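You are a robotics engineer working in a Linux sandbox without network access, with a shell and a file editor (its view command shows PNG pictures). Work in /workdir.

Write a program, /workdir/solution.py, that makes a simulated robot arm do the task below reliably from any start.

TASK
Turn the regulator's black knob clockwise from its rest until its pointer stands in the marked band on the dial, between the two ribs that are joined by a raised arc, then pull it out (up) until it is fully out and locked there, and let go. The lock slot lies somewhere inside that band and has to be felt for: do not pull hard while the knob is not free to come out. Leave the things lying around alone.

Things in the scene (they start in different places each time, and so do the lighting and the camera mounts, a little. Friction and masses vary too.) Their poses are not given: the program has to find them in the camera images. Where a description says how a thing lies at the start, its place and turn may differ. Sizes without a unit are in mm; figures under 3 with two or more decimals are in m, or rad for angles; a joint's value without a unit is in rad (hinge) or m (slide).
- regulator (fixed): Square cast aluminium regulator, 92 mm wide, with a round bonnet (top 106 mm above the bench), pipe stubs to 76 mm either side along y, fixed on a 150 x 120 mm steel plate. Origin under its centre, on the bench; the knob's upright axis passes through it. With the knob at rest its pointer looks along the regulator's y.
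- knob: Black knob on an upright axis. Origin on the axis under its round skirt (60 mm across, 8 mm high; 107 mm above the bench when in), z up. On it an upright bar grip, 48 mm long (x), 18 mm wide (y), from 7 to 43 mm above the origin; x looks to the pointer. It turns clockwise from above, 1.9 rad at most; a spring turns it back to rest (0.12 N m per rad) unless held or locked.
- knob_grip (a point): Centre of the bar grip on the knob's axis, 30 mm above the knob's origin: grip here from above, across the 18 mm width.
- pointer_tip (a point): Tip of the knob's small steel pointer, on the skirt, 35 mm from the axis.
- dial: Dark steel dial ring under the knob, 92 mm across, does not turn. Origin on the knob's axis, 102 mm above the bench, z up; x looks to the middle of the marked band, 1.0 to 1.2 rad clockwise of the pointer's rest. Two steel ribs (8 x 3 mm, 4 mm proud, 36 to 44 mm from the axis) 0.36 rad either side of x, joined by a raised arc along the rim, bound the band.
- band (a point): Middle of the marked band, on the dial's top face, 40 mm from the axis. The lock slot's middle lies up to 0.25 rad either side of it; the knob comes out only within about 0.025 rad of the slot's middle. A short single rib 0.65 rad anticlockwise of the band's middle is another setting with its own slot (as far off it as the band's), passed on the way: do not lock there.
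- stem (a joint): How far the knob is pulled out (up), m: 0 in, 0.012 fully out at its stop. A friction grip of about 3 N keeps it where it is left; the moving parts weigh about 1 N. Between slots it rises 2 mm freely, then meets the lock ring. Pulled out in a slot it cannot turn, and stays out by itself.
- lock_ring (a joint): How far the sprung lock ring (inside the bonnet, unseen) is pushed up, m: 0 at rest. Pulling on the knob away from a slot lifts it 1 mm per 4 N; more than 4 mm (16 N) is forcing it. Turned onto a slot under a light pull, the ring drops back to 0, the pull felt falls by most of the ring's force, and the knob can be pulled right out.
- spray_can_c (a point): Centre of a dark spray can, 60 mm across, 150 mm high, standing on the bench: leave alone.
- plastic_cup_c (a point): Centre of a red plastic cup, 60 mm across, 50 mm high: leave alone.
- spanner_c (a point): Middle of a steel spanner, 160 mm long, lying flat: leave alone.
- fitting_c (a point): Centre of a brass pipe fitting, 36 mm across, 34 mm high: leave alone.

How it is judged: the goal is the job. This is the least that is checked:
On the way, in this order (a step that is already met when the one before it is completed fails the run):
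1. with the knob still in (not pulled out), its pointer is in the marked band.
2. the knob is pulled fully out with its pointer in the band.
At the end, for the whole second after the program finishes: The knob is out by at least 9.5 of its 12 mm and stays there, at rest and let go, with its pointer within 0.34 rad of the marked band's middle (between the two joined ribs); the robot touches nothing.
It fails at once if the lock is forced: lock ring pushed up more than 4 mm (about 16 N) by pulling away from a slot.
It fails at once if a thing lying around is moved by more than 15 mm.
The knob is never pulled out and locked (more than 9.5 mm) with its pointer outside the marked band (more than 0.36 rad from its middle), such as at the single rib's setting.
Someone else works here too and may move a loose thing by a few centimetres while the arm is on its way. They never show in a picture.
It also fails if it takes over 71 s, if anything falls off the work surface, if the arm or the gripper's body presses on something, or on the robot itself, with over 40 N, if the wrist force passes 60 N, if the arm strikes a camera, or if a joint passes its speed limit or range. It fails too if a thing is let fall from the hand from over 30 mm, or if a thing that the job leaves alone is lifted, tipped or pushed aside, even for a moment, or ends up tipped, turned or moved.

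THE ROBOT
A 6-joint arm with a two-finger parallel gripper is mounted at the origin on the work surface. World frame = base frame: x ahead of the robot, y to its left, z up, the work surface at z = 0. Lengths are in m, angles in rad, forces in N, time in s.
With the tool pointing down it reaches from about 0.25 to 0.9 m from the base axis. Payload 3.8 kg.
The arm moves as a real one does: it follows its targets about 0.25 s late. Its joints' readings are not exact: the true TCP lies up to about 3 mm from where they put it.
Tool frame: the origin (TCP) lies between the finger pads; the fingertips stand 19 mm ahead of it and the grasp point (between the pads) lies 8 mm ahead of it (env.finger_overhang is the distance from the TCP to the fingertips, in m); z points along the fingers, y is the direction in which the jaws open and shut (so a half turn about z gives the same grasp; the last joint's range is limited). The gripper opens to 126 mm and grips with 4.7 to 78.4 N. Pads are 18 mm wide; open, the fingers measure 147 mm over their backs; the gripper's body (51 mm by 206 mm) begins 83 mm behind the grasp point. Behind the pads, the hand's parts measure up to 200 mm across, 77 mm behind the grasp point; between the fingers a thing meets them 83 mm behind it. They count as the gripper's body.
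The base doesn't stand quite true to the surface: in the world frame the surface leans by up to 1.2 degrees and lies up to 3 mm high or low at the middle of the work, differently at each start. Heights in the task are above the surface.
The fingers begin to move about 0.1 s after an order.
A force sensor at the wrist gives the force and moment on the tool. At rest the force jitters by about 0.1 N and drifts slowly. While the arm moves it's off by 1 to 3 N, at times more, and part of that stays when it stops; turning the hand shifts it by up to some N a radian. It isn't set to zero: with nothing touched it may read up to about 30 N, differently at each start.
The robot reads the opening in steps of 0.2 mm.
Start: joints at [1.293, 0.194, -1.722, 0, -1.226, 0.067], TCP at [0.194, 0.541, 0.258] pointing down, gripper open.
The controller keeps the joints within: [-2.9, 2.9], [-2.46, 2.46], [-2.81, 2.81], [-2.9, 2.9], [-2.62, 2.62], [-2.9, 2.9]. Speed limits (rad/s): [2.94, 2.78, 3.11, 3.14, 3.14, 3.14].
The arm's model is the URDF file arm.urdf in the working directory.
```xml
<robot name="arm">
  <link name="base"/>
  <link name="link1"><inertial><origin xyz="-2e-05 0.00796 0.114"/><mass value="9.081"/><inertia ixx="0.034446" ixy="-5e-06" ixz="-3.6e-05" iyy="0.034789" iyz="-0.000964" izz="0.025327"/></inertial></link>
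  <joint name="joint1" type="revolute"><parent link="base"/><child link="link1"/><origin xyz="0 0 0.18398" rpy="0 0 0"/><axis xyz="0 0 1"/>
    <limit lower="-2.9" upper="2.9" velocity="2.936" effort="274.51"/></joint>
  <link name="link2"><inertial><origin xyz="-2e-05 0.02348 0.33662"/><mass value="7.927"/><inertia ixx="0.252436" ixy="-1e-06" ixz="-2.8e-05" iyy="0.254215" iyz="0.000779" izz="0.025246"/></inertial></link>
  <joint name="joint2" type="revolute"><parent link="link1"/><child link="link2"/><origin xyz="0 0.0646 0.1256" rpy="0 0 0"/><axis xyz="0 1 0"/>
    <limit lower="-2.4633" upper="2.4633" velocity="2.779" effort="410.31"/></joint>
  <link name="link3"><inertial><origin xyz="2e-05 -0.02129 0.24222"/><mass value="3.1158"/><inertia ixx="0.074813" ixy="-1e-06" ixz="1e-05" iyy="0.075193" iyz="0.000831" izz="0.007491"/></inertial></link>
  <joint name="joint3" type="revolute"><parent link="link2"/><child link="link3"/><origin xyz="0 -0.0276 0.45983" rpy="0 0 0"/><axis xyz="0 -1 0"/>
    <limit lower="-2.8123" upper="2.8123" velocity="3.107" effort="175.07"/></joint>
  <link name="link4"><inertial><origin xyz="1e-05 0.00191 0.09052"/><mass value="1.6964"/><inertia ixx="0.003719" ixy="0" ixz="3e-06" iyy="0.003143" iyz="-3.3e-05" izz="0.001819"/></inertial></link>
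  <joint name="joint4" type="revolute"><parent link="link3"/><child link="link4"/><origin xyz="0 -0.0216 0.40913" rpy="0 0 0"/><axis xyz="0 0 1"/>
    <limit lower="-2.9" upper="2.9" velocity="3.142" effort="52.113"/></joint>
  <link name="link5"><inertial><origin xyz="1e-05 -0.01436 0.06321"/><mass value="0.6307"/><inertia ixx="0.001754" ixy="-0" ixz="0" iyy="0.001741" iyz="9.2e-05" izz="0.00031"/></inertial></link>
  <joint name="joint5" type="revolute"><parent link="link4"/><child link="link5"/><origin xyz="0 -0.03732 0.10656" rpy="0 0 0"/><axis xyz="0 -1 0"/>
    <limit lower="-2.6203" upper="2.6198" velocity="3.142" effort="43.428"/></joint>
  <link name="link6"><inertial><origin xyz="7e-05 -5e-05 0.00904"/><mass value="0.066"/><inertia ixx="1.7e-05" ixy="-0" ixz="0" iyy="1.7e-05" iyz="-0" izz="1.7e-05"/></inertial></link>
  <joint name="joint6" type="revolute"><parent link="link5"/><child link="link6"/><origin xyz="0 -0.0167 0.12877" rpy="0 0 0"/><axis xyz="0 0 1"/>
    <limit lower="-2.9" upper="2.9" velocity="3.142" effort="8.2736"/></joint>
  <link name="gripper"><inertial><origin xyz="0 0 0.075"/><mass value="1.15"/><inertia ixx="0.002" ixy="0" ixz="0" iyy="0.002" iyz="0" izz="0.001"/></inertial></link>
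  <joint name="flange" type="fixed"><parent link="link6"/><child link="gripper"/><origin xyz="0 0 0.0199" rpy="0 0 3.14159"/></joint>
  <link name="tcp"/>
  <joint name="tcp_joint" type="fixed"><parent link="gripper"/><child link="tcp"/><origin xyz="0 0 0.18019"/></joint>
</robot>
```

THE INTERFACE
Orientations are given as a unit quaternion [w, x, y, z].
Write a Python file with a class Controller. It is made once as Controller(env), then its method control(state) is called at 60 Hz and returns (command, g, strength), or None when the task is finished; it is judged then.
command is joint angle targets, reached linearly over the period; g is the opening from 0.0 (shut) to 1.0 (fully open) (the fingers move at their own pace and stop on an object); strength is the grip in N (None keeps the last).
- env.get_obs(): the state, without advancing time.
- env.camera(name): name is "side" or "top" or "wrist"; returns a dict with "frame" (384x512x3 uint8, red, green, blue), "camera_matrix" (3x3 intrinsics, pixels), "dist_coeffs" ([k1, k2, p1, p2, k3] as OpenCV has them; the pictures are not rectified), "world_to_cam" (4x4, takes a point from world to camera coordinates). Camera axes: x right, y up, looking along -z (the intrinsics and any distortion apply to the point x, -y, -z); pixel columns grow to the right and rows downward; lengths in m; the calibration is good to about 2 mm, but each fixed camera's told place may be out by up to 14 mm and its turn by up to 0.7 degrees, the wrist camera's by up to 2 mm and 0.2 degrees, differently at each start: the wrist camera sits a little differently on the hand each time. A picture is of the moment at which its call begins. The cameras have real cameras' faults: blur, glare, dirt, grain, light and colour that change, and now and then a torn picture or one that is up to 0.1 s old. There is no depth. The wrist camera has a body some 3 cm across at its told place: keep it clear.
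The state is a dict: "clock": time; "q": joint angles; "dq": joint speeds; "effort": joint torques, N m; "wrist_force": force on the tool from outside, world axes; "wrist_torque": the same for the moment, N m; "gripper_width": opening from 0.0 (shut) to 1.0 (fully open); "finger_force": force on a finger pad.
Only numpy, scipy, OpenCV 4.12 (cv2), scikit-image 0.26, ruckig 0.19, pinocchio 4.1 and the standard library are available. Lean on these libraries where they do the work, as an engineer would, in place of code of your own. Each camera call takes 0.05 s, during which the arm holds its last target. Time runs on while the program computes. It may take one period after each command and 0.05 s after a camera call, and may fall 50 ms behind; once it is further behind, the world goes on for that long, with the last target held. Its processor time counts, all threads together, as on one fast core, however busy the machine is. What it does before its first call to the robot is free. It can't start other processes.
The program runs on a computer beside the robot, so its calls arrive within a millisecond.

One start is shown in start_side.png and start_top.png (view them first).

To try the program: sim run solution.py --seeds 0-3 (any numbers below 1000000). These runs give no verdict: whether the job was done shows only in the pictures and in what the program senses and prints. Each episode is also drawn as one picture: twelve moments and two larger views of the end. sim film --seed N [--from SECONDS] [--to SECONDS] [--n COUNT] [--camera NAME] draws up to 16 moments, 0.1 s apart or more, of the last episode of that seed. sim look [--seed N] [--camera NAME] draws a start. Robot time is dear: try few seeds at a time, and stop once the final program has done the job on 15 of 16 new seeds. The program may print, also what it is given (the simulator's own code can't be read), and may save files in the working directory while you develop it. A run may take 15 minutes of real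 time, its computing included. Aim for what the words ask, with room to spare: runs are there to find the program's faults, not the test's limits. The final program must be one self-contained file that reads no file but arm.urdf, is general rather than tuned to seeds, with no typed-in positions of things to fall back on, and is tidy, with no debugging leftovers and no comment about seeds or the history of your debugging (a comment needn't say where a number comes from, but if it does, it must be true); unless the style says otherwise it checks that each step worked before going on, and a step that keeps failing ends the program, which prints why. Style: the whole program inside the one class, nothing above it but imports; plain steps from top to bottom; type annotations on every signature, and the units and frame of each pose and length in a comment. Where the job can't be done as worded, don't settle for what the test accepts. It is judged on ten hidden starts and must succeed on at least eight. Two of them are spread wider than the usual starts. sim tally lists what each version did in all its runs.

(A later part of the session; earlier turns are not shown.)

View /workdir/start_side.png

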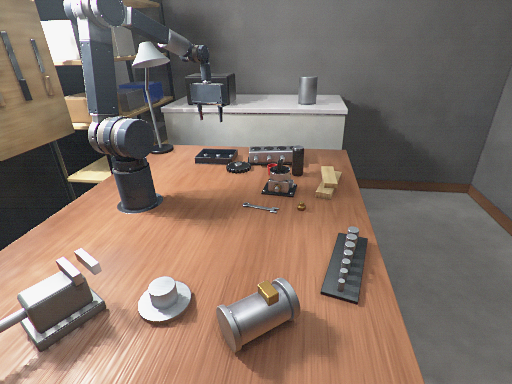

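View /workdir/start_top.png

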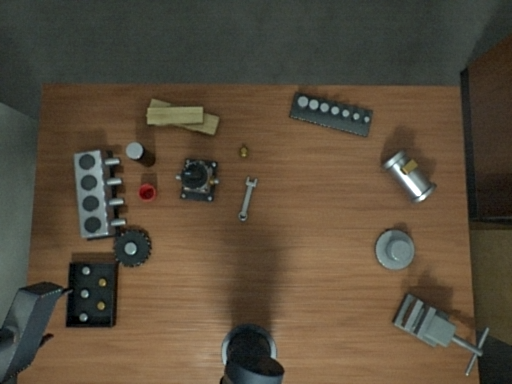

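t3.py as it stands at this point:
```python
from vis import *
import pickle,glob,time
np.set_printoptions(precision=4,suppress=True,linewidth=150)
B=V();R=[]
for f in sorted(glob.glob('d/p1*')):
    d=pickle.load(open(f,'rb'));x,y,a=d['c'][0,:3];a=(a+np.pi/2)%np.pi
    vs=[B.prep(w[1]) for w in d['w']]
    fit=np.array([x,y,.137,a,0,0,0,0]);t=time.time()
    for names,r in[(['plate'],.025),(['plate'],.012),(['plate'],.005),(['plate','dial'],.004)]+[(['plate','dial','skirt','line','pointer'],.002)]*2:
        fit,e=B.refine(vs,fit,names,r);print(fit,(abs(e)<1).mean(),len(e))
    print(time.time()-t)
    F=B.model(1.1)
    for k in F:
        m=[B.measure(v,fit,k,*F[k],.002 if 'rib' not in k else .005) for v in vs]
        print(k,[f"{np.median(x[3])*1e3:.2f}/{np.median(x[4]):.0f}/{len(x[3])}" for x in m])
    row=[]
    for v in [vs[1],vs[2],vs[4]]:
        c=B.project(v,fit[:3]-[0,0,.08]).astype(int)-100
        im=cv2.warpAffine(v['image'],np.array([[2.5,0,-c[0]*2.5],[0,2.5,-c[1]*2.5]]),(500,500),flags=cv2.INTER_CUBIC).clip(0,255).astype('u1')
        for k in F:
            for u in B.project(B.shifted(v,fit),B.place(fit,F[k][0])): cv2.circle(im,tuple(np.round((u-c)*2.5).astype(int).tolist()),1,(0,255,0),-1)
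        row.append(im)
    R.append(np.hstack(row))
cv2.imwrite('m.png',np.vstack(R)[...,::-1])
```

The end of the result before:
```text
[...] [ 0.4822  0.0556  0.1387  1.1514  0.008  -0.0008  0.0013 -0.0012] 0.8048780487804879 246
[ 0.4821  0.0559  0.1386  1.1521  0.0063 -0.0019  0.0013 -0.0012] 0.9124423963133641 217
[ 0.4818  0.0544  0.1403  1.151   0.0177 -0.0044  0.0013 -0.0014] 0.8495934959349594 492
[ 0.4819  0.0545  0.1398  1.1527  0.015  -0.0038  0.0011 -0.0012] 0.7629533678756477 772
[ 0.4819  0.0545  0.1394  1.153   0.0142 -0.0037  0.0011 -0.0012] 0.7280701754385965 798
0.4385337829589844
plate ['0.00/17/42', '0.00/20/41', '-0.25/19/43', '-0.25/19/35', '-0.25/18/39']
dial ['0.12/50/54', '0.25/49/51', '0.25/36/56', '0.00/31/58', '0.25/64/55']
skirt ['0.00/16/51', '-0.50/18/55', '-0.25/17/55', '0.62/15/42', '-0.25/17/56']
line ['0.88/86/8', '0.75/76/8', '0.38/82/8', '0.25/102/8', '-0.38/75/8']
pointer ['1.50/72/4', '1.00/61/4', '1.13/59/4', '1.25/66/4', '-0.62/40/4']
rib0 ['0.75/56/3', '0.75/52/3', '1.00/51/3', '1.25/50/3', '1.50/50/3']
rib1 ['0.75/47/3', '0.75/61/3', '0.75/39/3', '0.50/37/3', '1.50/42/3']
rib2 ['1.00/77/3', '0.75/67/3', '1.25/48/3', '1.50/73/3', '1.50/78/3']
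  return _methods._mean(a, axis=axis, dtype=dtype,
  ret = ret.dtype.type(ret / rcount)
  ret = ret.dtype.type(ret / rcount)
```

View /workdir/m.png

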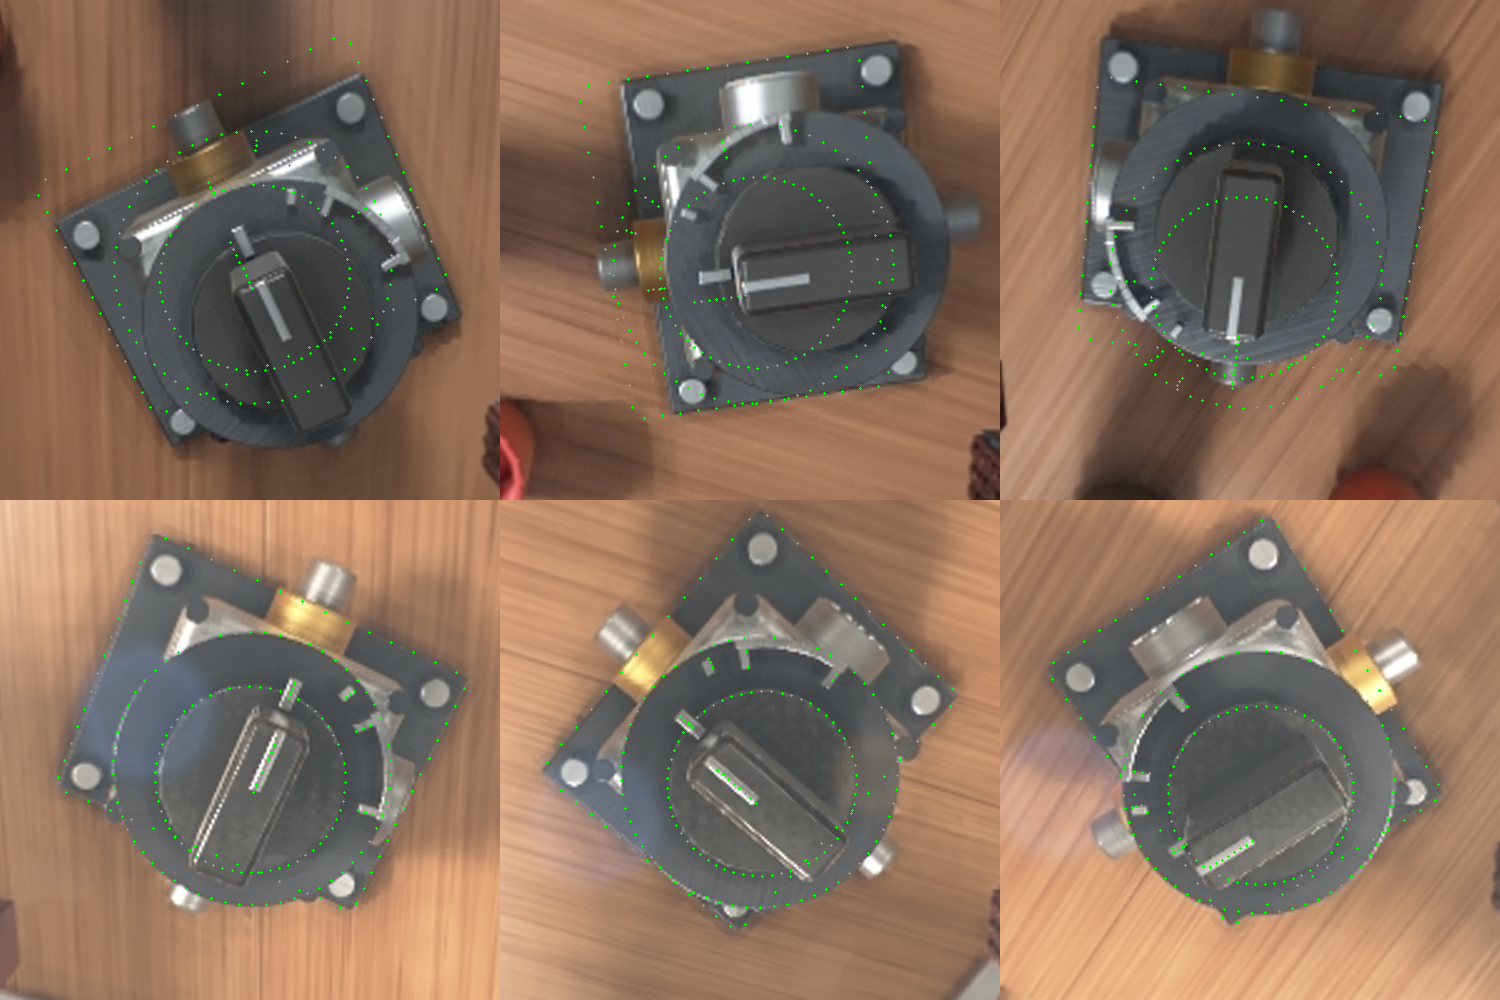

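```bash
cd /workdir; cat >> vis.py <<'E'
    def plates(self, view, xs, ys, height, count):
        step=xs[1]-xs[0]
        gx,gy=np.meshgrid(xs,ys,indexing='ij')
        rgb=cv2.GaussianBlur(self.sample(view,np.dstack([gx,gy,np.full_like(gx,height)])),(0,0),1)+4
        red=np.log(rgb[...,0]/rgb[...,2])
        grey=np.clip((1-red/np.median(red))/0.6,0,1).astype(np.float32)
        n=int(.12/step);a,b=np.mgrid[-n:n+1,-n:n+1]*step
        def mean(m): return cv2.filter2D(grey,-1,(m/m.sum()).astype(np.float32))
        yaws=np.arange(0,np.pi,np.pi/24);S=[]
        for t in yaws:
            u=a*np.cos(t)+b*np.sin(t);v=-a*np.sin(t)+b*np.cos(t)
            d=np.maximum(abs(u)-.06,abs(v)-.075);o=(d>0)&(d<.025)
            S.append(.5*mean(d<0)+.5*mean((d<0)&(np.hypot(u,v)>.075))-np.max([mean(o&m) for m in(u>.06,u<-.06,v>.075,v<-.075)],0))
        S=np.array(S);best=S.max(0);out=[]
        for _ in range(count):
            i,j=np.unravel_index(best.argmax(),best.shape);out.append((xs[i],ys[j],yaws[S[:,i,j].argmax()],best[i,j]))
            best[np.hypot(gx-xs[i],gy-ys[j])<.1]=-1
        return np.array(out)
E
python - <<'E'
s=open('/workdir/t3.py').read()
s=s.replace("    fit=np.array","    t=time.time();c=B.plates(vs[0],x+np.arange(-.14,.14,.003),y+np.arange(-.14,.14,.003),.008,1)[0];print(c,time.time()-t);x,y,a=c[:3]\n    fit=np.array").replace("(['plate'],.025),(['plate'],.012),(['plate'],.005)","(['plate'],.008),(['plate'],.004)")
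open('/workdir/t3.py','w').write(s)
E
python t3.py
```

View /workdir/m.png

```text
[0.499  0.012  1.9635 0.5291] 0.26546478271484375
[ 0.4989  0.0168  0.1392  2.0113 -0.0002  0.0102 -0.0009 -0.0007] 0.8552036199095022 221
[ 0.4986  0.0167  0.1383  2.0121 -0.      0.0098 -0.0009 -0.0008] 0.9641255605381166 223
[ 0.4995  0.0159  0.1397  2.012   0.0067  0.0158 -0.0007 -0.001 ] 0.7948207171314741 502
[ 0.5     0.0163  0.1392  2.011   0.0033  0.0193 -0.0008 -0.0011] 0.7218543046357616 755
[ 0.5001  0.0164  0.1392  2.0118  0.0025  0.0195 -0.0008 -0.001 ] 0.7058064516129032 775
0.32054615020751953
plate ['0.00/22/44', '-0.25/25/42', '-0.25/29/45', '-0.25/29/40', '-0.25/28/42']
dial ['0.25/20/55', '0.25/21/52', '0.50/27/51', '0.50/33/51', '0.25/25/56']
skirt ['-0.75/9/47', '-0.75/13/47', '-1.00/20/50', '-1.00/18/51', '-0.75/12/47']
line ['0.25/67/8', '0.00/65/8', '-0.25/78/8', '-0.25/76/8', '0.00/96/8']
pointer ['0.25/62/4', '0.00/57/4', '0.00/66/4', '0.00/65/4', '-0.75/87/4']
rib0 ['-1.75/53/3', '-2.25/60/3', '-2.00/72/3', '-1.75/71/3', '-1.75/114/3']
rib1 ['-1.75/76/3', '-1.75/72/3', '-1.75/87/3', '-1.75/81/3', '-1.25/103/3']
rib2 ['-1.75/52/3', '-2.00/57/3', '-2.00/56/3', '-1.75/78/3', '-1.75/56/3']
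[0.476  0.052  1.0472 0.5942] 0.22437715530395508
[ 0.4819  0.0563  0.1428  1.1442 -0.0043 -0.005   0.0009 -0.0007] 0.7318435754189944 179
[ 0.4821  0.0556  0.1385  1.1519  0.0081 -0.002   0.0013 -0.0012] 0.9351851851851852 216
[ 0.4818  0.0544  0.1403  1.1511  0.0176 -0.0042  0.0012 -0.0014] 0.8539553752535497 493
[ 0.4819  0.0545  0.1398  1.1527  0.0149 -0.0038  0.0011 -0.0012] 0.7619663648124192 773
[ 0.4819  0.0545  0.1394  1.1529  0.0143 -0.0037  0.0011 -0.0012] 0.7192982456140351 798
0.37442493438720703
plate ['0.00/17/42', '0.00/20/42', '-0.25/20/42', '-0.25/19/35', '-0.25/18/39']
dial ['0.25/50/54', '0.25/50/51', '0.25/36/57', '0.00/31/58', '0.25/63/55']
skirt ['0.00/16/51', '-0.50/18/55', '-0.25/17/55', '0.75/14/43', '-0.25/17/56']
line ['0.88/86/8', '0.75/76/8', '0.38/83/8', '0.25/101/8', '-0.38/75/8']
pointer ['1.50/72/4', '1.00/61/4', '1.13/59/4', '1.25/66/4', '-0.62/40/4']
rib0 ['0.75/56/3', '0.75/52/3', '1.00/51/3', '1.25/50/3', '1.50/50/3']
rib1 ['0.75/47/3', '0.75/61/3', '0.75/39/3', '0.50/37/3', '1.50/42/3']
rib2 ['1.00/77/3', '0.75/67/3', '1.25/48/3', '1.50/73/3', '1.50/78/3']
```

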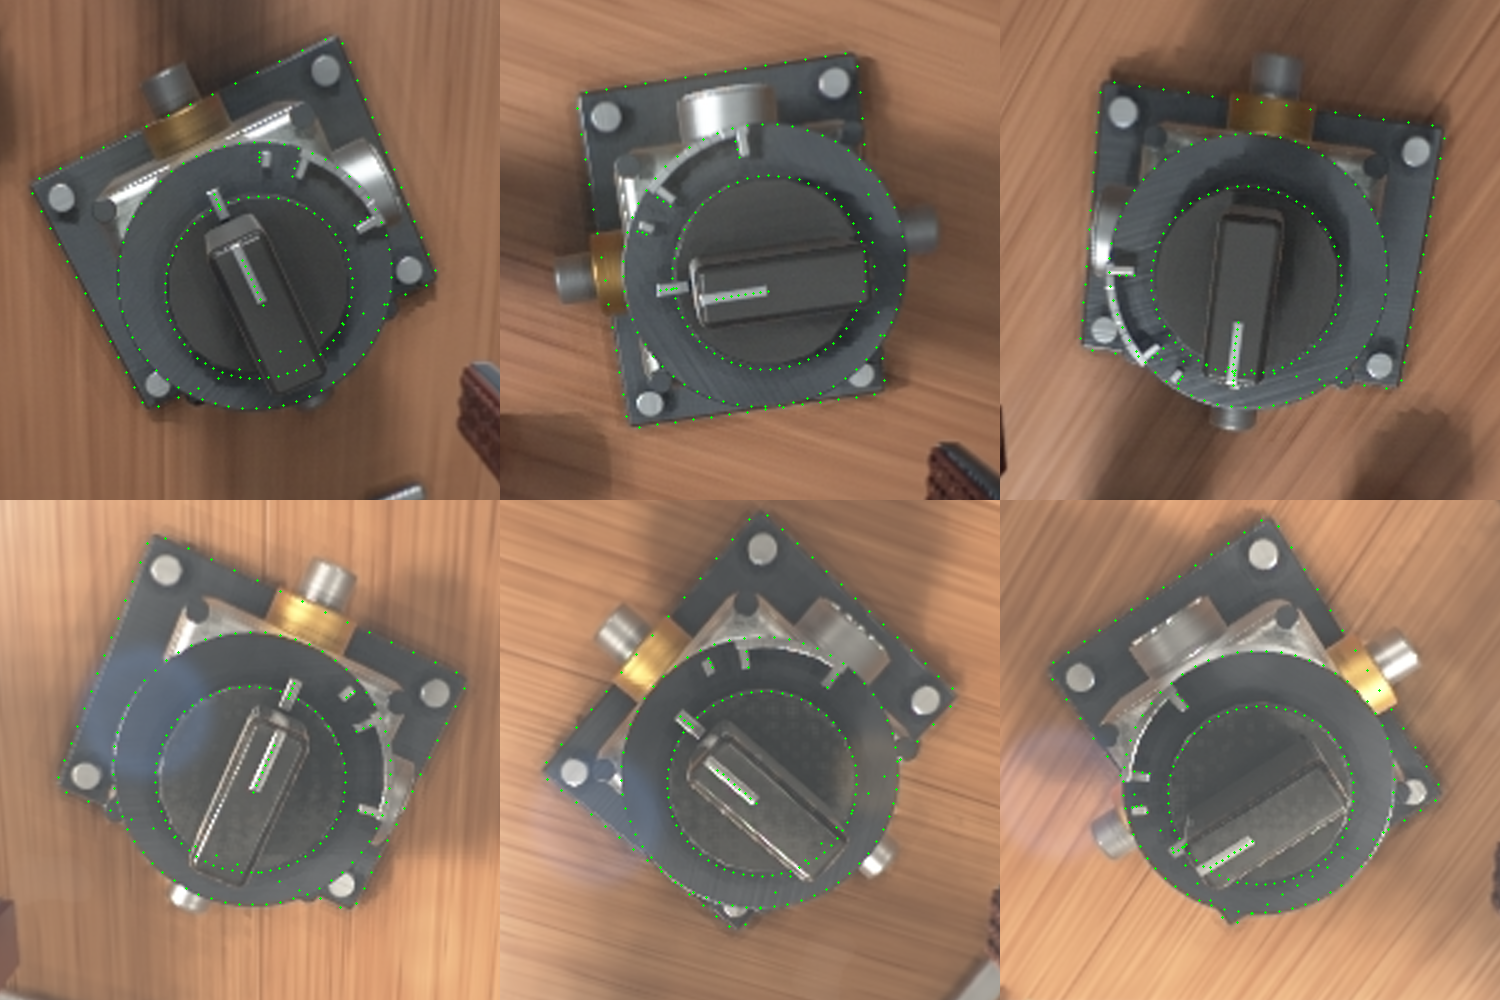

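```bash
cd /workdir; cat > solution.py <<'E'
from collections import deque
from collections.abc import Generator
from typing import Any

import cv2
import numpy as np
import pinocchio as pin
import ruckig
from scipy.ndimage import gaussian_filter1d
from scipy.optimize import least_squares
from scipy.spatial.transform import Rotation


class Controller:
    """Turns the regulator's knob into the marked band, feels for the slot and pulls it out.

    Units: m, rad, N, s. Frames:
      world      the robot's base frame, z up.
      regulator  origin on the bench under the knob, z along the knob's axis, x along the
                 plate's short side (the line on which the pointer rests).
      hand pose  [x, y, z, yaw]: the TCP in the world, and the heading of the tool's x axis,
                 anticlockwise from world x seen from above. The fingers point down.
      fit        [x, y, z, yaw, lean x, lean y, mount x, mount y]: the grip's centre and the
                 regulator's turn in the world, then the wrist camera's offset in its own frame.
    The steps are generators: each yield is one control period.
    """

    Step = Generator[None, None, Any]
    PERIOD = 1 / 60  # s

    # The regulator's shape: m, regulator frame, knob in.
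    PLATE_HALF = (0.060, 0.075)  # along x, y
    PLATE_Z = 0.008
    DIAL_RADIUS, DIAL_Z = 0.046, 0.102
    SKIRT_RADIUS, SKIRT_Z = 0.0295, 0.115
    GRIP_WIDTH, GRIP_Z = 0.018, 0.137
    STROKE = 0.012
    # Bright radial marks: (rad anticlockwise of the pointer or of the band's middle,
    # inner radius, outer radius, z).
    KNOB_MARKS = ((0.0, 0.006, 0.020, 0.150), (0.0, 0.029, 0.034, 0.115))
    DIAL_MARKS = ((0.36, 0.037, 0.042, 0.106), (-0.36, 0.037, 0.042, 0.106),
                  (0.65, 0.040, 0.043, 0.106))

    # The hand.
    FULL_OPENING = 0.126  # m
    READY_OPENING = 0.050  # m, between the pads on the way to and from the grip
    GRASP_AHEAD = 0.008  # m, from the TCP to the grasp point along tool z
    CAMERA_AHEAD = 0.071  # m, from the TCP to the wrist camera along tool x
    GRIP_FORCE = 40.0  # N
    TRAVEL_Z = 0.260  # m, world, TCP
    LOOK_Z = 0.200  # m, world, TCP: the fingertips clear the knob and the spray can

    # Feeling for the slot.
    LIGHT_PULL = 10.0  # N: about 4 for friction and weight, 6 on the lock ring
    SLOT_DROP = 3.0  # N, fall in the pull that marks the slot
    SWEEP_HALF = 0.30  # rad either side of the band's middle
    SWEEP_SPEED = 0.07  # rad/s
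    FREE_RISE = 0.007  # m along the axis: higher than the lock ring lets the knob come
    DEADLINE = 64.0  # s, leaves time to let go and withdraw

    def __init__(self, env: Any) -> None:
        self.env = env
        self.model = pin.buildModelFromUrdf("arm.urdf")
        self.data = self.model.createData()
        self.tcp = self.model.getFrameId("tcp")
        self.state: dict = {}
        self.joints = np.zeros(6)  # rad, targets
        self.target = np.zeros(4)  # hand pose
        self.lean = np.eye(3)  # turns world z onto the knob's axis
        self.opening = self.FULL_OPENING  # m
        self.forces: deque = deque(maxlen=30)  # N, world, the latest wrist readings
        self.tare = np.zeros(3)  # N, world, the reading with nothing touched
        self.steps = self.run()

    def control(self, state: dict) -> tuple[np.ndarray, float, float] | None:
        self.state = state
        self.forces.append(np.array(state["wrist_force"]))
        try:
            next(self.steps)
        except StopIteration:
            return None
        return self.joints, self.opening / self.FULL_OPENING, self.GRIP_FORCE

    # ---- The job ----

    def run(self) -> Step:
        self.joints = np.array(self.state["q"])
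        self.target = self.hand_pose()
        try:
            fit = yield from self.find_regulator()
            fit, pointer, band = yield from self.survey(fit)
        except RuntimeError as error:
            print(f"Stopped: {error}")
            return
        for _ in range(3):
            try:
                yield from self.grip_knob(fit, pointer)
                inner_z = self.hand_pose()[2]  # m, world, TCP with the knob in
                band_yaw = self.target[3] + self.wrap(band - pointer)  # rad, hand yaw
                yield from self.turn_knob(band_yaw - self.SWEEP_HALF)
                yield from self.feel_and_pull(band_yaw, inner_z)
            except RuntimeError as error:
                print(f"Attempt failed: {error}")
            yield from self.let_go()
            pointer, out = yield from self.inspect_knob(fit)
            if out and abs(self.wrap(pointer - band)) < 0.34:
                print(f"Done: locked out {self.wrap(band - pointer):+.2f} rad clockwise "
                      "of the band's middle.")
                return
            if out or self.state["clock"] > self.DEADLINE - 18:
                break
        print("Stopped: the knob does not stand locked out in the band.")

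    def find_regulator(self) -> Step:
        """Tries the top camera's likeliest plates under the wrist camera; returns a first fit."""
        top = self.look("top")
        reach_x, reach_y = np.arange(0.15, 0.95, 0.005), np.arange(-0.7, 0.7, 0.005)  # m, world
        for x, y, _ in self.find_plates(top, reach_x, reach_y, 3):
            if not 0.3 < np.hypot(x, y) < 0.85:
                continue
            yaw = np.arctan2(y, x) - 1.4
            view = yield from self.look_down(np.array([x, y]), self.TRAVEL_Z, yaw, 0.0)
            around = np.arange(-0.15, 0.15, 0.003)  # m
            x, y, yaw = self.find_plates(view, x + around, y + around, 1)[0]
            fit, agreement = self.fit_regulator([view], np.array([x, y, self.GRIP_Z, yaw, 0, 0, 0, 0]))
            if agreement > 0.45:
                return fit
        raise RuntimeError("the regulator was not found")

    def survey(self, fit: np.ndarray) -> Step:
        """Looks from several sides; returns the fit and the pointer's and band's world headings."""
        radial = np.arctan2(fit[1], fit[0])  # rad, world
        views = []
        for side in (1, -1):
            for turn, ahead in ((-1.4, -0.02), (-1.4, 0.04), (0.0, 0.02), (1.4, 0.02)):
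                yaw = radial + side * turn
                views.append((yield from self.look_down(fit[:2], self.LOOK_Z, yaw, ahead)))
            fit, agreement = self.fit_regulator(views, fit)
            turns = np.arange(-0.2, 0.2, 0.005)  # rad, regulator frame
            pointer, pointer_contrast = self.find_marks(
                views, fit, self.KNOB_MARKS, np.r_[turns, turns + np.pi])
            rest = np.pi * round(pointer / np.pi)
            band, band_contrast = self.find_marks(
                views, fit, self.DIAL_MARKS, rest - np.arange(0.95, 1.25, 0.005))
            if agreement > 0.45 and min(pointer_contrast, band_contrast) > 6:
                self.lean = Rotation.from_euler("xy", fit[4:6]).as_matrix()
                return fit, fit[3] + pointer, fit[3] + band
        raise RuntimeError("the pointer and the ribs could not be made out")

    def grip_knob(self, fit: np.ndarray, pointer: float) -> Step:
        """Grips across the bar, whose world heading is pointer (rad)."""
        middle = np.arctan2(fit[1], fit[0]) + 0.7  # rad: centres the turn in the last joint's range
        yaw = middle + self.wrap(2 * (pointer - middle)) / 2
        axis = self.lean[:, 2]
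        grasp = fit[:3] + self.GRASP_AHEAD * axis  # m, world, TCP
        self.opening = self.READY_OPENING
        yield from self.move(np.r_[grasp + 0.045 * axis, yaw])
        yield from self.wait(0.7)
        self.tare = np.mean(list(self.forces)[-15:], axis=0)
        yield from self.move(np.r_[grasp, yaw], speed=0.04, force_limit=10.0)
        yield from self.wait(0.7)
        if np.linalg.norm(self.force()) > 6:
            raise RuntimeError("the open fingers press on something")
        self.tare = np.mean(list(self.forces)[-15:], axis=0)
        self.opening = 0.0
        for _ in range(90):
            yield from self.comply(None)
        self.check_grip()

    def turn_knob(self, yaw: float) -> Step:
        """Turns the hand to yaw (rad, world) with the knob left in."""
        for pose in self.path(np.r_[self.target[:3], yaw], 0.1, 0.5):
            self.target[3] = pose[3]
            yield from self.comply(None)
        for _ in range(30):
            yield from self.comply(None)
        self.check_grip()
        if abs(self.hand_pose()[3] - yaw) > 0.04:
            raise RuntimeError("the knob did not turn")

    def feel_and_pull(self, band_yaw: float, inner_z: float) -> Step:
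        """Sweeps the band under a light pull, and pulls the knob out where the pull falls.

        The sweep starts at the far rib, so the band's slot comes before the single rib's.
        band_yaw: rad, hand yaw at the band's middle. inner_z: m, world, TCP with the knob in.
        """
        speed = self.SWEEP_SPEED  # rad/s, anticlockwise
        while True:
            yield from self.take_up_pull()
            rise = self.hand_pose()[2] - inner_z  # m
            if rise > self.STROKE - 0.0015:
                return
            if rise > self.FREE_RISE:
                raise RuntimeError(f"the knob stuck {rise * 1000:.1f} mm out")
            found = yield from self.sweep(band_yaw + np.sign(speed) * self.SWEEP_HALF, speed)
            speed *= -0.6 if found else -1.0

    def take_up_pull(self) -> Step:
        """Lifts until the light pull is met, by the lock ring or by the knob's stop."""
        steady = 0
        while steady < 12:
            yield from self.comply(self.LIGHT_PULL)
            steady = steady + 1 if -self.force()[2] > self.LIGHT_PULL - 1 else 0

    def sweep(self, end: float, speed: float) -> Step:
        """Turns to the hand yaw end (rad) at speed (rad/s); stops with True where the pull falls."""
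        pulls: deque = deque(maxlen=45)  # N
        while (end - self.hand_pose()[3]) * np.sign(speed) > 0:
            self.target[3] += speed * self.PERIOD
            yield from self.comply(self.LIGHT_PULL, 0.0001)
            pulls.append(-self.force()[2])
            if pulls[-1] < np.median(pulls) - self.SLOT_DROP:
                self.target[3] = self.hand_pose()[3]
                return True
        return False

    def let_go(self) -> Step:
        """Opens the fingers and lifts them clear of the knob."""
        self.opening = self.READY_OPENING
        yield from self.wait(1.0)
        yield from self.move(np.r_[self.target[:2], self.LOOK_Z + 0.01, self.target[3]], speed=0.1)
        self.opening = self.FULL_OPENING

    def inspect_knob(self, fit: np.ndarray) -> Step:
        """Returns the pointer's world heading (rad) and whether the knob stays off its rest."""
        view = yield from self.look_down(fit[:2], self.LOOK_Z + 0.01, self.target[3], 0.01)
        turns = np.arange(-np.pi, np.pi, 0.01)  # rad, regulator frame
        angle_in, contrast_in = self.find_marks([view], fit, self.KNOB_MARKS, turns)
        raised = tuple((a, r0, r1, z + self.STROKE) for a, r0, r1, z in self.KNOB_MARKS)
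        angle_out, contrast_out = self.find_marks([view], fit, raised, turns)
        out = abs(self.wrap(2 * angle_out)) / 2 > 0.25
        return fit[3] + (angle_out if out else angle_in), out

    def check_grip(self) -> None:
        width = self.state["gripper_width"] * self.FULL_OPENING  # m
        if abs(width - self.GRIP_WIDTH) > 0.003:
            raise RuntimeError(f"the fingers stand {width * 1000:.1f} mm apart, not on the grip")

    # ---- Motion and force ----

    @staticmethod
    def wrap(angle: float) -> float:
        return (angle + np.pi) % (2 * np.pi) - np.pi

    def hand_pose(self) -> np.ndarray:
        """The measured hand pose, its yaw counted on through the joints without wrapping."""
        q = np.array(self.state["q"])
        pin.framesForwardKinematics(self.model, self.data, q)
        tool = self.data.oMf[self.tcp]  # world
        heading = self.lean.T @ tool.rotation[:, 0]
        rough = q[0] - q[5]
        return np.r_[tool.translation, rough + self.wrap(np.arctan2(heading[1], heading[0]) - rough)]

    def aim(self) -> None:
        """Sets the joint targets that put the hand at self.target."""
        rotation = self.lean @ pin.rpy.rpyToMatrix(np.pi, 0.0, self.target[3])  # tool to world
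        q = self.joints.copy()
        for _ in range(3):
            pin.framesForwardKinematics(self.model, self.data, q)
            tool = self.data.oMf[self.tcp]
            error = np.r_[self.target[:3] - tool.translation, pin.log3(rotation @ tool.rotation.T)]
            jacobian = pin.computeFrameJacobian(
                self.model, self.data, q, self.tcp, pin.LOCAL_WORLD_ALIGNED)
            q += np.linalg.solve(jacobian.T @ jacobian + 1e-5 * np.eye(6), jacobian.T @ error)
        limit = 0.7 * self.model.velocityLimit * self.PERIOD  # rad in one period
        q = np.clip(q, self.joints - limit, self.joints + limit)
        self.joints = np.clip(q, self.model.lowerPositionLimit + 0.03,
                              self.model.upperPositionLimit - 0.03)

    def path(self, goal: np.ndarray, speed: float, turn_speed: float) -> list[np.ndarray]:
        """Hand poses, one a period, on a straight line to goal (limits in m/s and rad/s)."""
        request = ruckig.InputParameter(4)
        request.current_position = self.target.tolist()
        request.target_position = goal.tolist()
        request.max_velocity = [speed] * 3 + [turn_speed]
        request.max_acceleration = [0.8] * 3 + [3 * turn_speed]
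        request.max_jerk = [5.0] * 3 + [20 * turn_speed]
        request.synchronization = ruckig.Synchronization.Phase
        trajectory = ruckig.Trajectory(4)
        ruckig.Ruckig(4).calculate(request, trajectory)
        times = np.linspace(0, trajectory.duration, int(trajectory.duration / self.PERIOD) + 2)
        return [np.array(trajectory.at_time(t)[0]) for t in times[1:]]

    def move(self, goal: np.ndarray, speed: float = 0.35, force_limit: float = np.inf) -> Step:
        """Moves to the hand pose goal at speed (m/s), unless force_limit (N) is felt."""
        for pose in self.path(goal, speed, 1.5):
            if np.linalg.norm(self.force()) > force_limit:
                self.target = self.hand_pose()
                self.aim()
                raise RuntimeError("the hand met something on its way")
            self.target = pose
            self.aim()
            yield

    def wait(self, seconds: float) -> Step:
        for _ in range(round(seconds / self.PERIOD)):
            yield

    def force(self) -> np.ndarray:
        """The smoothed force on the hand: N, world."""
        return np.mean(list(self.forces)[-3:], axis=0) - self.tare

    def comply(self, pull: float | None, gain: float = 0.0004) -> Step:
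        """One period with the knob in hand: gives way sideways and holds the upward pull (N).

        With no pull asked for it gives way along the axis too. gain: m/s for each N of error.
        """
        force = self.force()
        if np.linalg.norm(force) > 35:
            raise RuntimeError("the force on the knob grew too high")
        if self.state["clock"] > self.DEADLINE:
            raise RuntimeError("time ran out")
        velocity = 0.0001 * (force - np.clip(force, -1.5, 1.5))  # m/s, world
        if pull is not None:
            velocity[2] = 0.0
            velocity += self.lean[:, 2] * np.clip(gain * (pull + force[2]), -0.004, 0.0025)
        self.target[:3] += velocity * self.PERIOD
        self.aim()
        yield

    # ---- Vision ----

    def look(self, camera: str) -> dict:
        """An undistorted view; the median of three pictures drops grain and a torn picture."""
        shots = [self.env.camera(camera) for _ in range(3)]
        a, b, c = (shot["frame"] for shot in shots)
        median = np.maximum(np.minimum(a, b), np.minimum(np.maximum(a, b), c))
        view = dict(shots[-1])
        view["image"] = cv2.undistort(
            median.astype(np.float32), view["camera_matrix"], view["dist_coeffs"])
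        return view

    def look_down(self, spot: np.ndarray, z: float, yaw: float, ahead: float) -> Step:
        """Takes a view with the wrist camera ahead (m, along tool x) of spot (m, world x, y).

        z (m, world) and yaw (rad) are the hand's.
        """
        xy = spot + (ahead - self.CAMERA_AHEAD) * np.array([np.cos(yaw), np.sin(yaw)])
        yield from self.move(np.r_[xy, z, yaw])
        yield from self.wait(0.6)
        return self.look("wrist")

    @staticmethod
    def project(view: dict, points: np.ndarray, mount: np.ndarray) -> np.ndarray:
        """Pixels of points (m, world), with the camera's offset mount (m, camera x, y)."""
        pose, matrix = view["world_to_cam"], view["camera_matrix"]
        seen = (points @ pose[:3, :3].T + pose[:3, 3] + np.r_[mount, 0.0]) * [1, -1, -1]
        return seen[..., :2] / seen[..., 2:] * np.diag(matrix)[:2] + matrix[:2, 2]

    def pixels(self, view: dict, fit: np.ndarray, points: np.ndarray) -> np.ndarray:
        """Pixels of points (m, regulator frame)."""
        rotation = Rotation.from_euler("zxy", fit[3:6]).as_matrix()  # regulator to world
        return self.project(view, (points - [0, 0, self.GRIP_Z]) @ rotation.T + fit[:3], fit[6:])

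    @staticmethod
    def colours(view: dict, pixels: np.ndarray) -> np.ndarray:
        return cv2.remap(view["image"], pixels.astype(np.float32), None, cv2.INTER_LINEAR,
                         borderMode=cv2.BORDER_REPLICATE)

    def find_plates(self, view: dict, xs: np.ndarray, ys: np.ndarray, count: int) -> list[tuple]:
        """The likeliest grey plates on the wood within the grid xs, ys (m, world).

        Returns (x, y, yaw) in the world for each, the best first.
        """
        x, y = np.meshgrid(xs, ys, indexing="ij")
        grid = np.dstack([x, y, np.full_like(x, self.PLATE_Z)])  # m, world
        rgb = cv2.GaussianBlur(self.colours(view, self.project(view, grid, np.zeros(2))), (0, 0), 1)
        redness = np.log((rgb[..., 0] + 4) / (rgb[..., 2] + 4))
        grey = np.clip((1 - redness / np.median(redness)) / 0.6, 0, 1).astype(np.float32)
        step = xs[1] - xs[0]  # m
        size = int(0.12 / step)
        dx, dy = np.mgrid[-size:size + 1, -size:size + 1] * step  # m, world
        half_u, half_v = self.PLATE_HALF
        yaws = np.arange(0, np.pi, np.pi / 24)
        scores = []
        for yaw in yaws:
            u, v = dx * np.cos(yaw) + dy * np.sin(yaw), dy * np.cos(yaw) - dx * np.sin(yaw)
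            outside = np.maximum(abs(u) - half_u, abs(v) - half_v)  # m from the plate's edge
            plate, rim = outside < 0, outside < 0.025
            regions = (plate, plate & (np.hypot(u, v) > half_v), rim & (u > half_u),
                       rim & (u < -half_u), rim & (v > half_v), rim & (v < -half_v))
            whole, corners, *sides = (
                cv2.filter2D(grey, -1, (r / r.sum()).astype(np.float32)) for r in regions)
            scores.append((whole + corners) / 2 - np.max(sides, axis=0))
        best, best_yaw = np.max(scores, axis=0), yaws[np.argmax(scores, axis=0)]
        plates = []
        for _ in range(count):
            at = np.unravel_index(best.argmax(), best.shape)
            plates.append((x[at], y[at], best_yaw[at]))
            best[np.hypot(x - x[at], y - y[at]) < 0.1] = -1
        return plates

    def outline(self, part: str) -> tuple[np.ndarray, np.ndarray]:
        """Points (m, regulator frame) round the plate, dial or skirt, and their outward normals."""
        if part == "plate":
            normals = np.repeat([[1.0, 0, 0], [-1, 0, 0], [0, 1, 0], [0, -1, 0]], 14, axis=0)
            along = np.tile(np.linspace(-0.92, 0.92, 14), 4)[:, None] * np.cross(normals, [0, 0, 1])
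            return (normals + along) * [*self.PLATE_HALF, 0] + [0, 0, self.PLATE_Z], normals
        radius, z = (self.DIAL_RADIUS, self.DIAL_Z) if part == "dial" else (self.SKIRT_RADIUS, self.SKIRT_Z)
        angles = np.linspace(0, 2 * np.pi, 60, endpoint=False)
        normals = np.c_[np.cos(angles), np.sin(angles), np.zeros(60)]
        return radius * normals + [0, 0, z], normals

    def find_edges(self, view: dict, fit: np.ndarray, part: str, reach: float) -> tuple:
        """Searches reach (m) either side of a part's outline for its edge.

        Returns the outline's points (m, regulator frame), the pixels found, and the
        edge's normals in the picture.
        """
        points, normals = self.outline(part)
        tangents = 0.001 * np.cross(normals, [0, 0, 1])  # m
        offsets = np.arange(-reach - 0.002, reach + 0.0021, 0.00025)  # m, padded by 8 samples
        lines = points[:, None] + offsets[None, :, None] * normals[:, None]
        profiles = np.mean([self.colours(view, self.pixels(view, fit, lines + k * tangents[:, None]))
                            for k in (-1, 0, 1)], axis=0)
        if part == "plate":  # from grey steel to redder wood
            strength = gaussian_filter1d(profiles[..., 0] - profiles[..., 2], 4, axis=1, order=1)
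        else:
            strength = np.linalg.norm(gaussian_filter1d(profiles, 2, axis=1, order=1), axis=2)
        strength = strength[:, 8:-8]
        peak = strength.argmax(axis=1)
        good = (peak > 0) & (peak < strength.shape[1] - 1) & (strength.max(axis=1) > 0.4)
        edges = points + offsets[peak + 8, None] * normals
        found = self.pixels(view, fit, edges)
        along = self.pixels(view, fit, edges + tangents) - found
        across = along[:, ::-1] * [-1, 1] / np.linalg.norm(along, axis=1, keepdims=True)
        return points[good], found[good], across[good]

    def fit_errors(self, fit: np.ndarray, views: list[dict], edges: list[list]) -> np.ndarray:
        """Edge errors (pixels), then the height, lean and camera offset over their spreads."""
        errors = [((self.pixels(view, fit, points) - found) * across).sum(axis=1)
                  for view, (points, found, across) in zip(views, edges)]
        priors = np.r_[(fit[2] - self.GRIP_Z) / 0.004, fit[4:6] / 0.01, fit[6:] / 0.001]
        return np.concatenate(errors + [priors])

    def fit_regulator(self, views: list[dict], fit: np.ndarray) -> tuple[np.ndarray, float]:
        """Refines the fit on the views; also returns the share of outline points that agree."""
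        every = ("plate", "dial", "skirt")
        for parts, reach in ((every[:1], 0.010), (every[:1], 0.004), (every[:2], 0.004),
                             (every, 0.002), (every, 0.002)):  # reach: m
            edges = [[np.concatenate(column) for column in
                      zip(*(self.find_edges(view, fit, part, reach) for part in parts))]
                     for view in views]
            result = least_squares(
                self.fit_errors, fit, args=(views, edges), loss="cauchy", f_scale=0.7,
                x_scale=[0.001] * 3 + [0.01] * 3 + [0.001] * 2, max_nfev=20)
            fit = result.x
        total = len(views) * sum(len(self.outline(part)[0]) for part in every)
        return fit, np.sum(abs(result.fun[:-5]) < 1.0) / total

    def find_marks(self, views: list[dict], fit: np.ndarray, marks: tuple,
                   angles: np.ndarray) -> tuple[float, float]:
        """The one of angles (rad, regulator frame) at which the marks stand out most.

        Also returns by how many grey levels they are brighter than both their sides.
        """
        contrast = np.zeros(len(angles))
        for turn, inner, outer, z in marks:
            outward = np.c_[np.cos(angles + turn), np.sin(angles + turn), np.zeros(len(angles))]
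            points = outward[:, None] * np.linspace(inner, outer, 6)[None, :, None] + [0, 0, z]
            sideways = np.cross(outward, [0, 0, 1])[:, None]
            for view in views:
                left, *middle, right = (
                    self.colours(view, self.pixels(view, fit, points + offset * sideways)).mean(axis=2)
                    for offset in (-0.0035, -0.001, 0.0, 0.001, 0.0035))  # m
                contrast += (np.mean(middle, axis=0) - np.maximum(left, right)).mean(axis=1)
        return angles[contrast.argmax()], contrast.max() / (len(views) * len(marks))
E
cat > wrap.txt <<'E'

import pickle, time
_C=Controller
class Controller(_C):
    def __init__(s,env):
        s.log=[];s.views=[];s.ev=[];s.name='';np.set_printoptions(precision=4,suppress=True,linewidth=170)
        _C.__init__(s,env)
    def control(s,st):
        r=_C.control(s,st)
        s.log.append(np.r_[st['clock'],s.target,s.hand_pose(),st['wrist_force']-s.tare,st['wrist_torque'],st['gripper_width']*126,st['finger_force']])
        if r is None:
            n=f'd/r_{time.time():.0f}_{np.random.default_rng().integers(999)}.pkl';print(n)
            pickle.dump(dict(log=np.array(s.log),views=s.views,ev=s.ev),open(n,'wb'))
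        return r
    def look(s,c):
        v=_C.look(s,c);s.views.append({**v,'image':v['image'].astype('u1'),'frame':None});return v
    def fit_regulator(s,v,f):
        r=_C.fit_regulator(s,v,f);print('fit',r[0],round(r[1],2));s.ev.append(('fit',r[0]));return r
    def find_marks(s,*a):
        r=_C.find_marks(s,*a);print('marks %.3f %.1f'%r,end='; ');s.ev.append(('marks',r));return r
    def take_up_pull(s):
        z=s.hand_pose()[2];t=s.state['clock']
        yield from _C.take_up_pull(s)
        print('pull t=%.1f-%.1f dz=%.1f'%(t,s.state['clock'],1e3*(s.hand_pose()[2]-z)),s.force().round(1),end='; ')
    def sweep(s,e,v):
        r=yield from _C.sweep(s,e,v)
        print('sweep',r,'at %.3f'%(e-np.sign(v)*s.SWEEP_HALF-s.hand_pose()[3]),end='; ');return r
E
cat > go.sh <<'E'
cat solution.py wrap.txt > dev.py; sim run dev.py --seeds $1
E
cat > plot.py <<'E'
import sys,pickle,numpy as np,cv2
cols=[]
for f in sys.argv[1:]:
    L=pickle.load(open(f,'rb'))['log'];g=np.where(L[:,15]<25)[0]
    if len(g): L=L[max(g[0]-120,0):g[-1]+90];k=120
    else:k=0
    t=L[:,0];P=[]
    for name,ys in [('dz mm tgt/meas',(L[:,[3,7]]-L[k,7]).clip(-.003,.016)*1e3),('yaw',L[:,[4,8]]),('xy mm',(L[:,[1,2,5,6]]-L[k,[5,6,5,6]])*1e3),('Fx Fy Fz',L[:,9:12]),('M',L[:,12:15]-L[k-60,12:15]),('width',L[:,15:16].clip(15,22))]:
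        im=np.full((200,800,3),255,'u1');lo,hi=ys.min(),ys.max()+1e-6
        for v in np.linspace(lo,hi,5):
            y=int(190-(v-lo)/(hi-lo)*175);cv2.line(im,(50,y),(800,y),(225,)*3);cv2.putText(im,'%.2f'%v,(0,y),0,.4,(0,0,0))
        for v in range(int(t[0])+1,int(t[-1])+1):
            x=int(50+(v-t[0])/(t[-1]-t[0])*745);cv2.line(im,(x,0),(x,200),(235,)*3);cv2.putText(im,str(v),(x,199),0,.3,(0,0,0))
        for y,c in zip(ys.T,[(0,0,255),(0,150,0),(255,0,0),(0,0,0)]):
            cv2.polylines(im,[np.c_[50+(t-t[0])/(t[-1]-t[0])*745,190-(y-lo)/(hi-lo)*175].astype('i4')],False,c)
        cv2.putText(im,name,(300,12),0,.45,(0,0,0));P.append(im)
    cols.append(np.vstack(P))
cv2.imwrite('m.png',np.hstack(cols))
E
sh go.sh 1; python plot.py $(ls -t d/r_* | head -1)
```

View /workdir/m.png

```text
seed 1: ran (38.73 s, 0.33 s of it while the program computed)
  peaks (forces smoothed over 0.04 s; joint_speed as a share of its limit): {'wrist_N': 13.11, 'joint_speed': 0.51}
  printed:
    fit [ 0.5005  0.0177  0.1395  2.0126 -0.0003  0.0216 -0.     -0.    ] 0.74
    fit [ 0.4997  0.0169  0.1391  2.0121 -0.0007  0.0171 -0.0006 -0.0006] 0.67
    marks -0.010 62.9; marks -1.150 61.0; pull t=19.7-24.6 dz=3.5 [ 5.4 -7.5 -9.2]; sweep True at -0.076; pull t=30.1-34.3 dz=8.0 [  0.6   4.3 -10.9]; marks -1.022 74.5; marks -1.032 74.3; Done: locked out -0.12 rad clockwise of the band's middle.
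    d/r_1799216665_396.pkl
seed 1 drawn, picture: /workdir/pics/film_4_1.png
1 run
```

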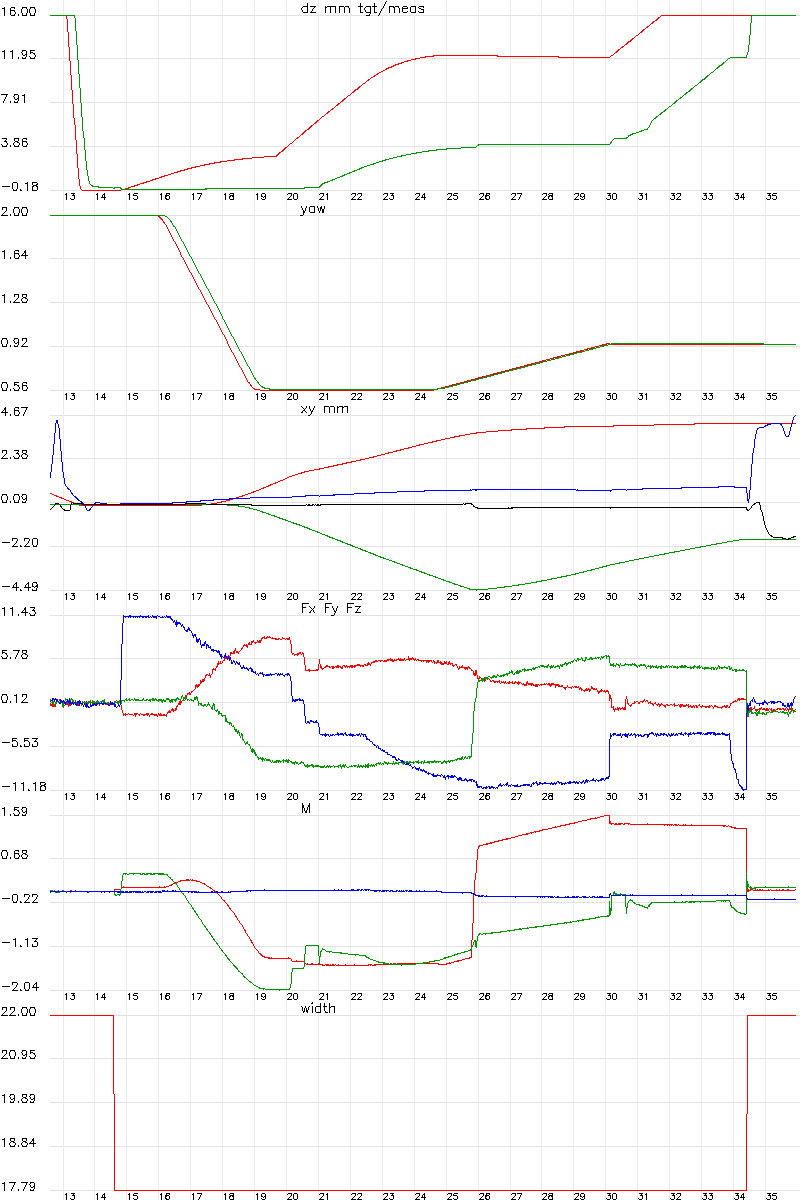

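View /workdir/pics/film_4_1.png

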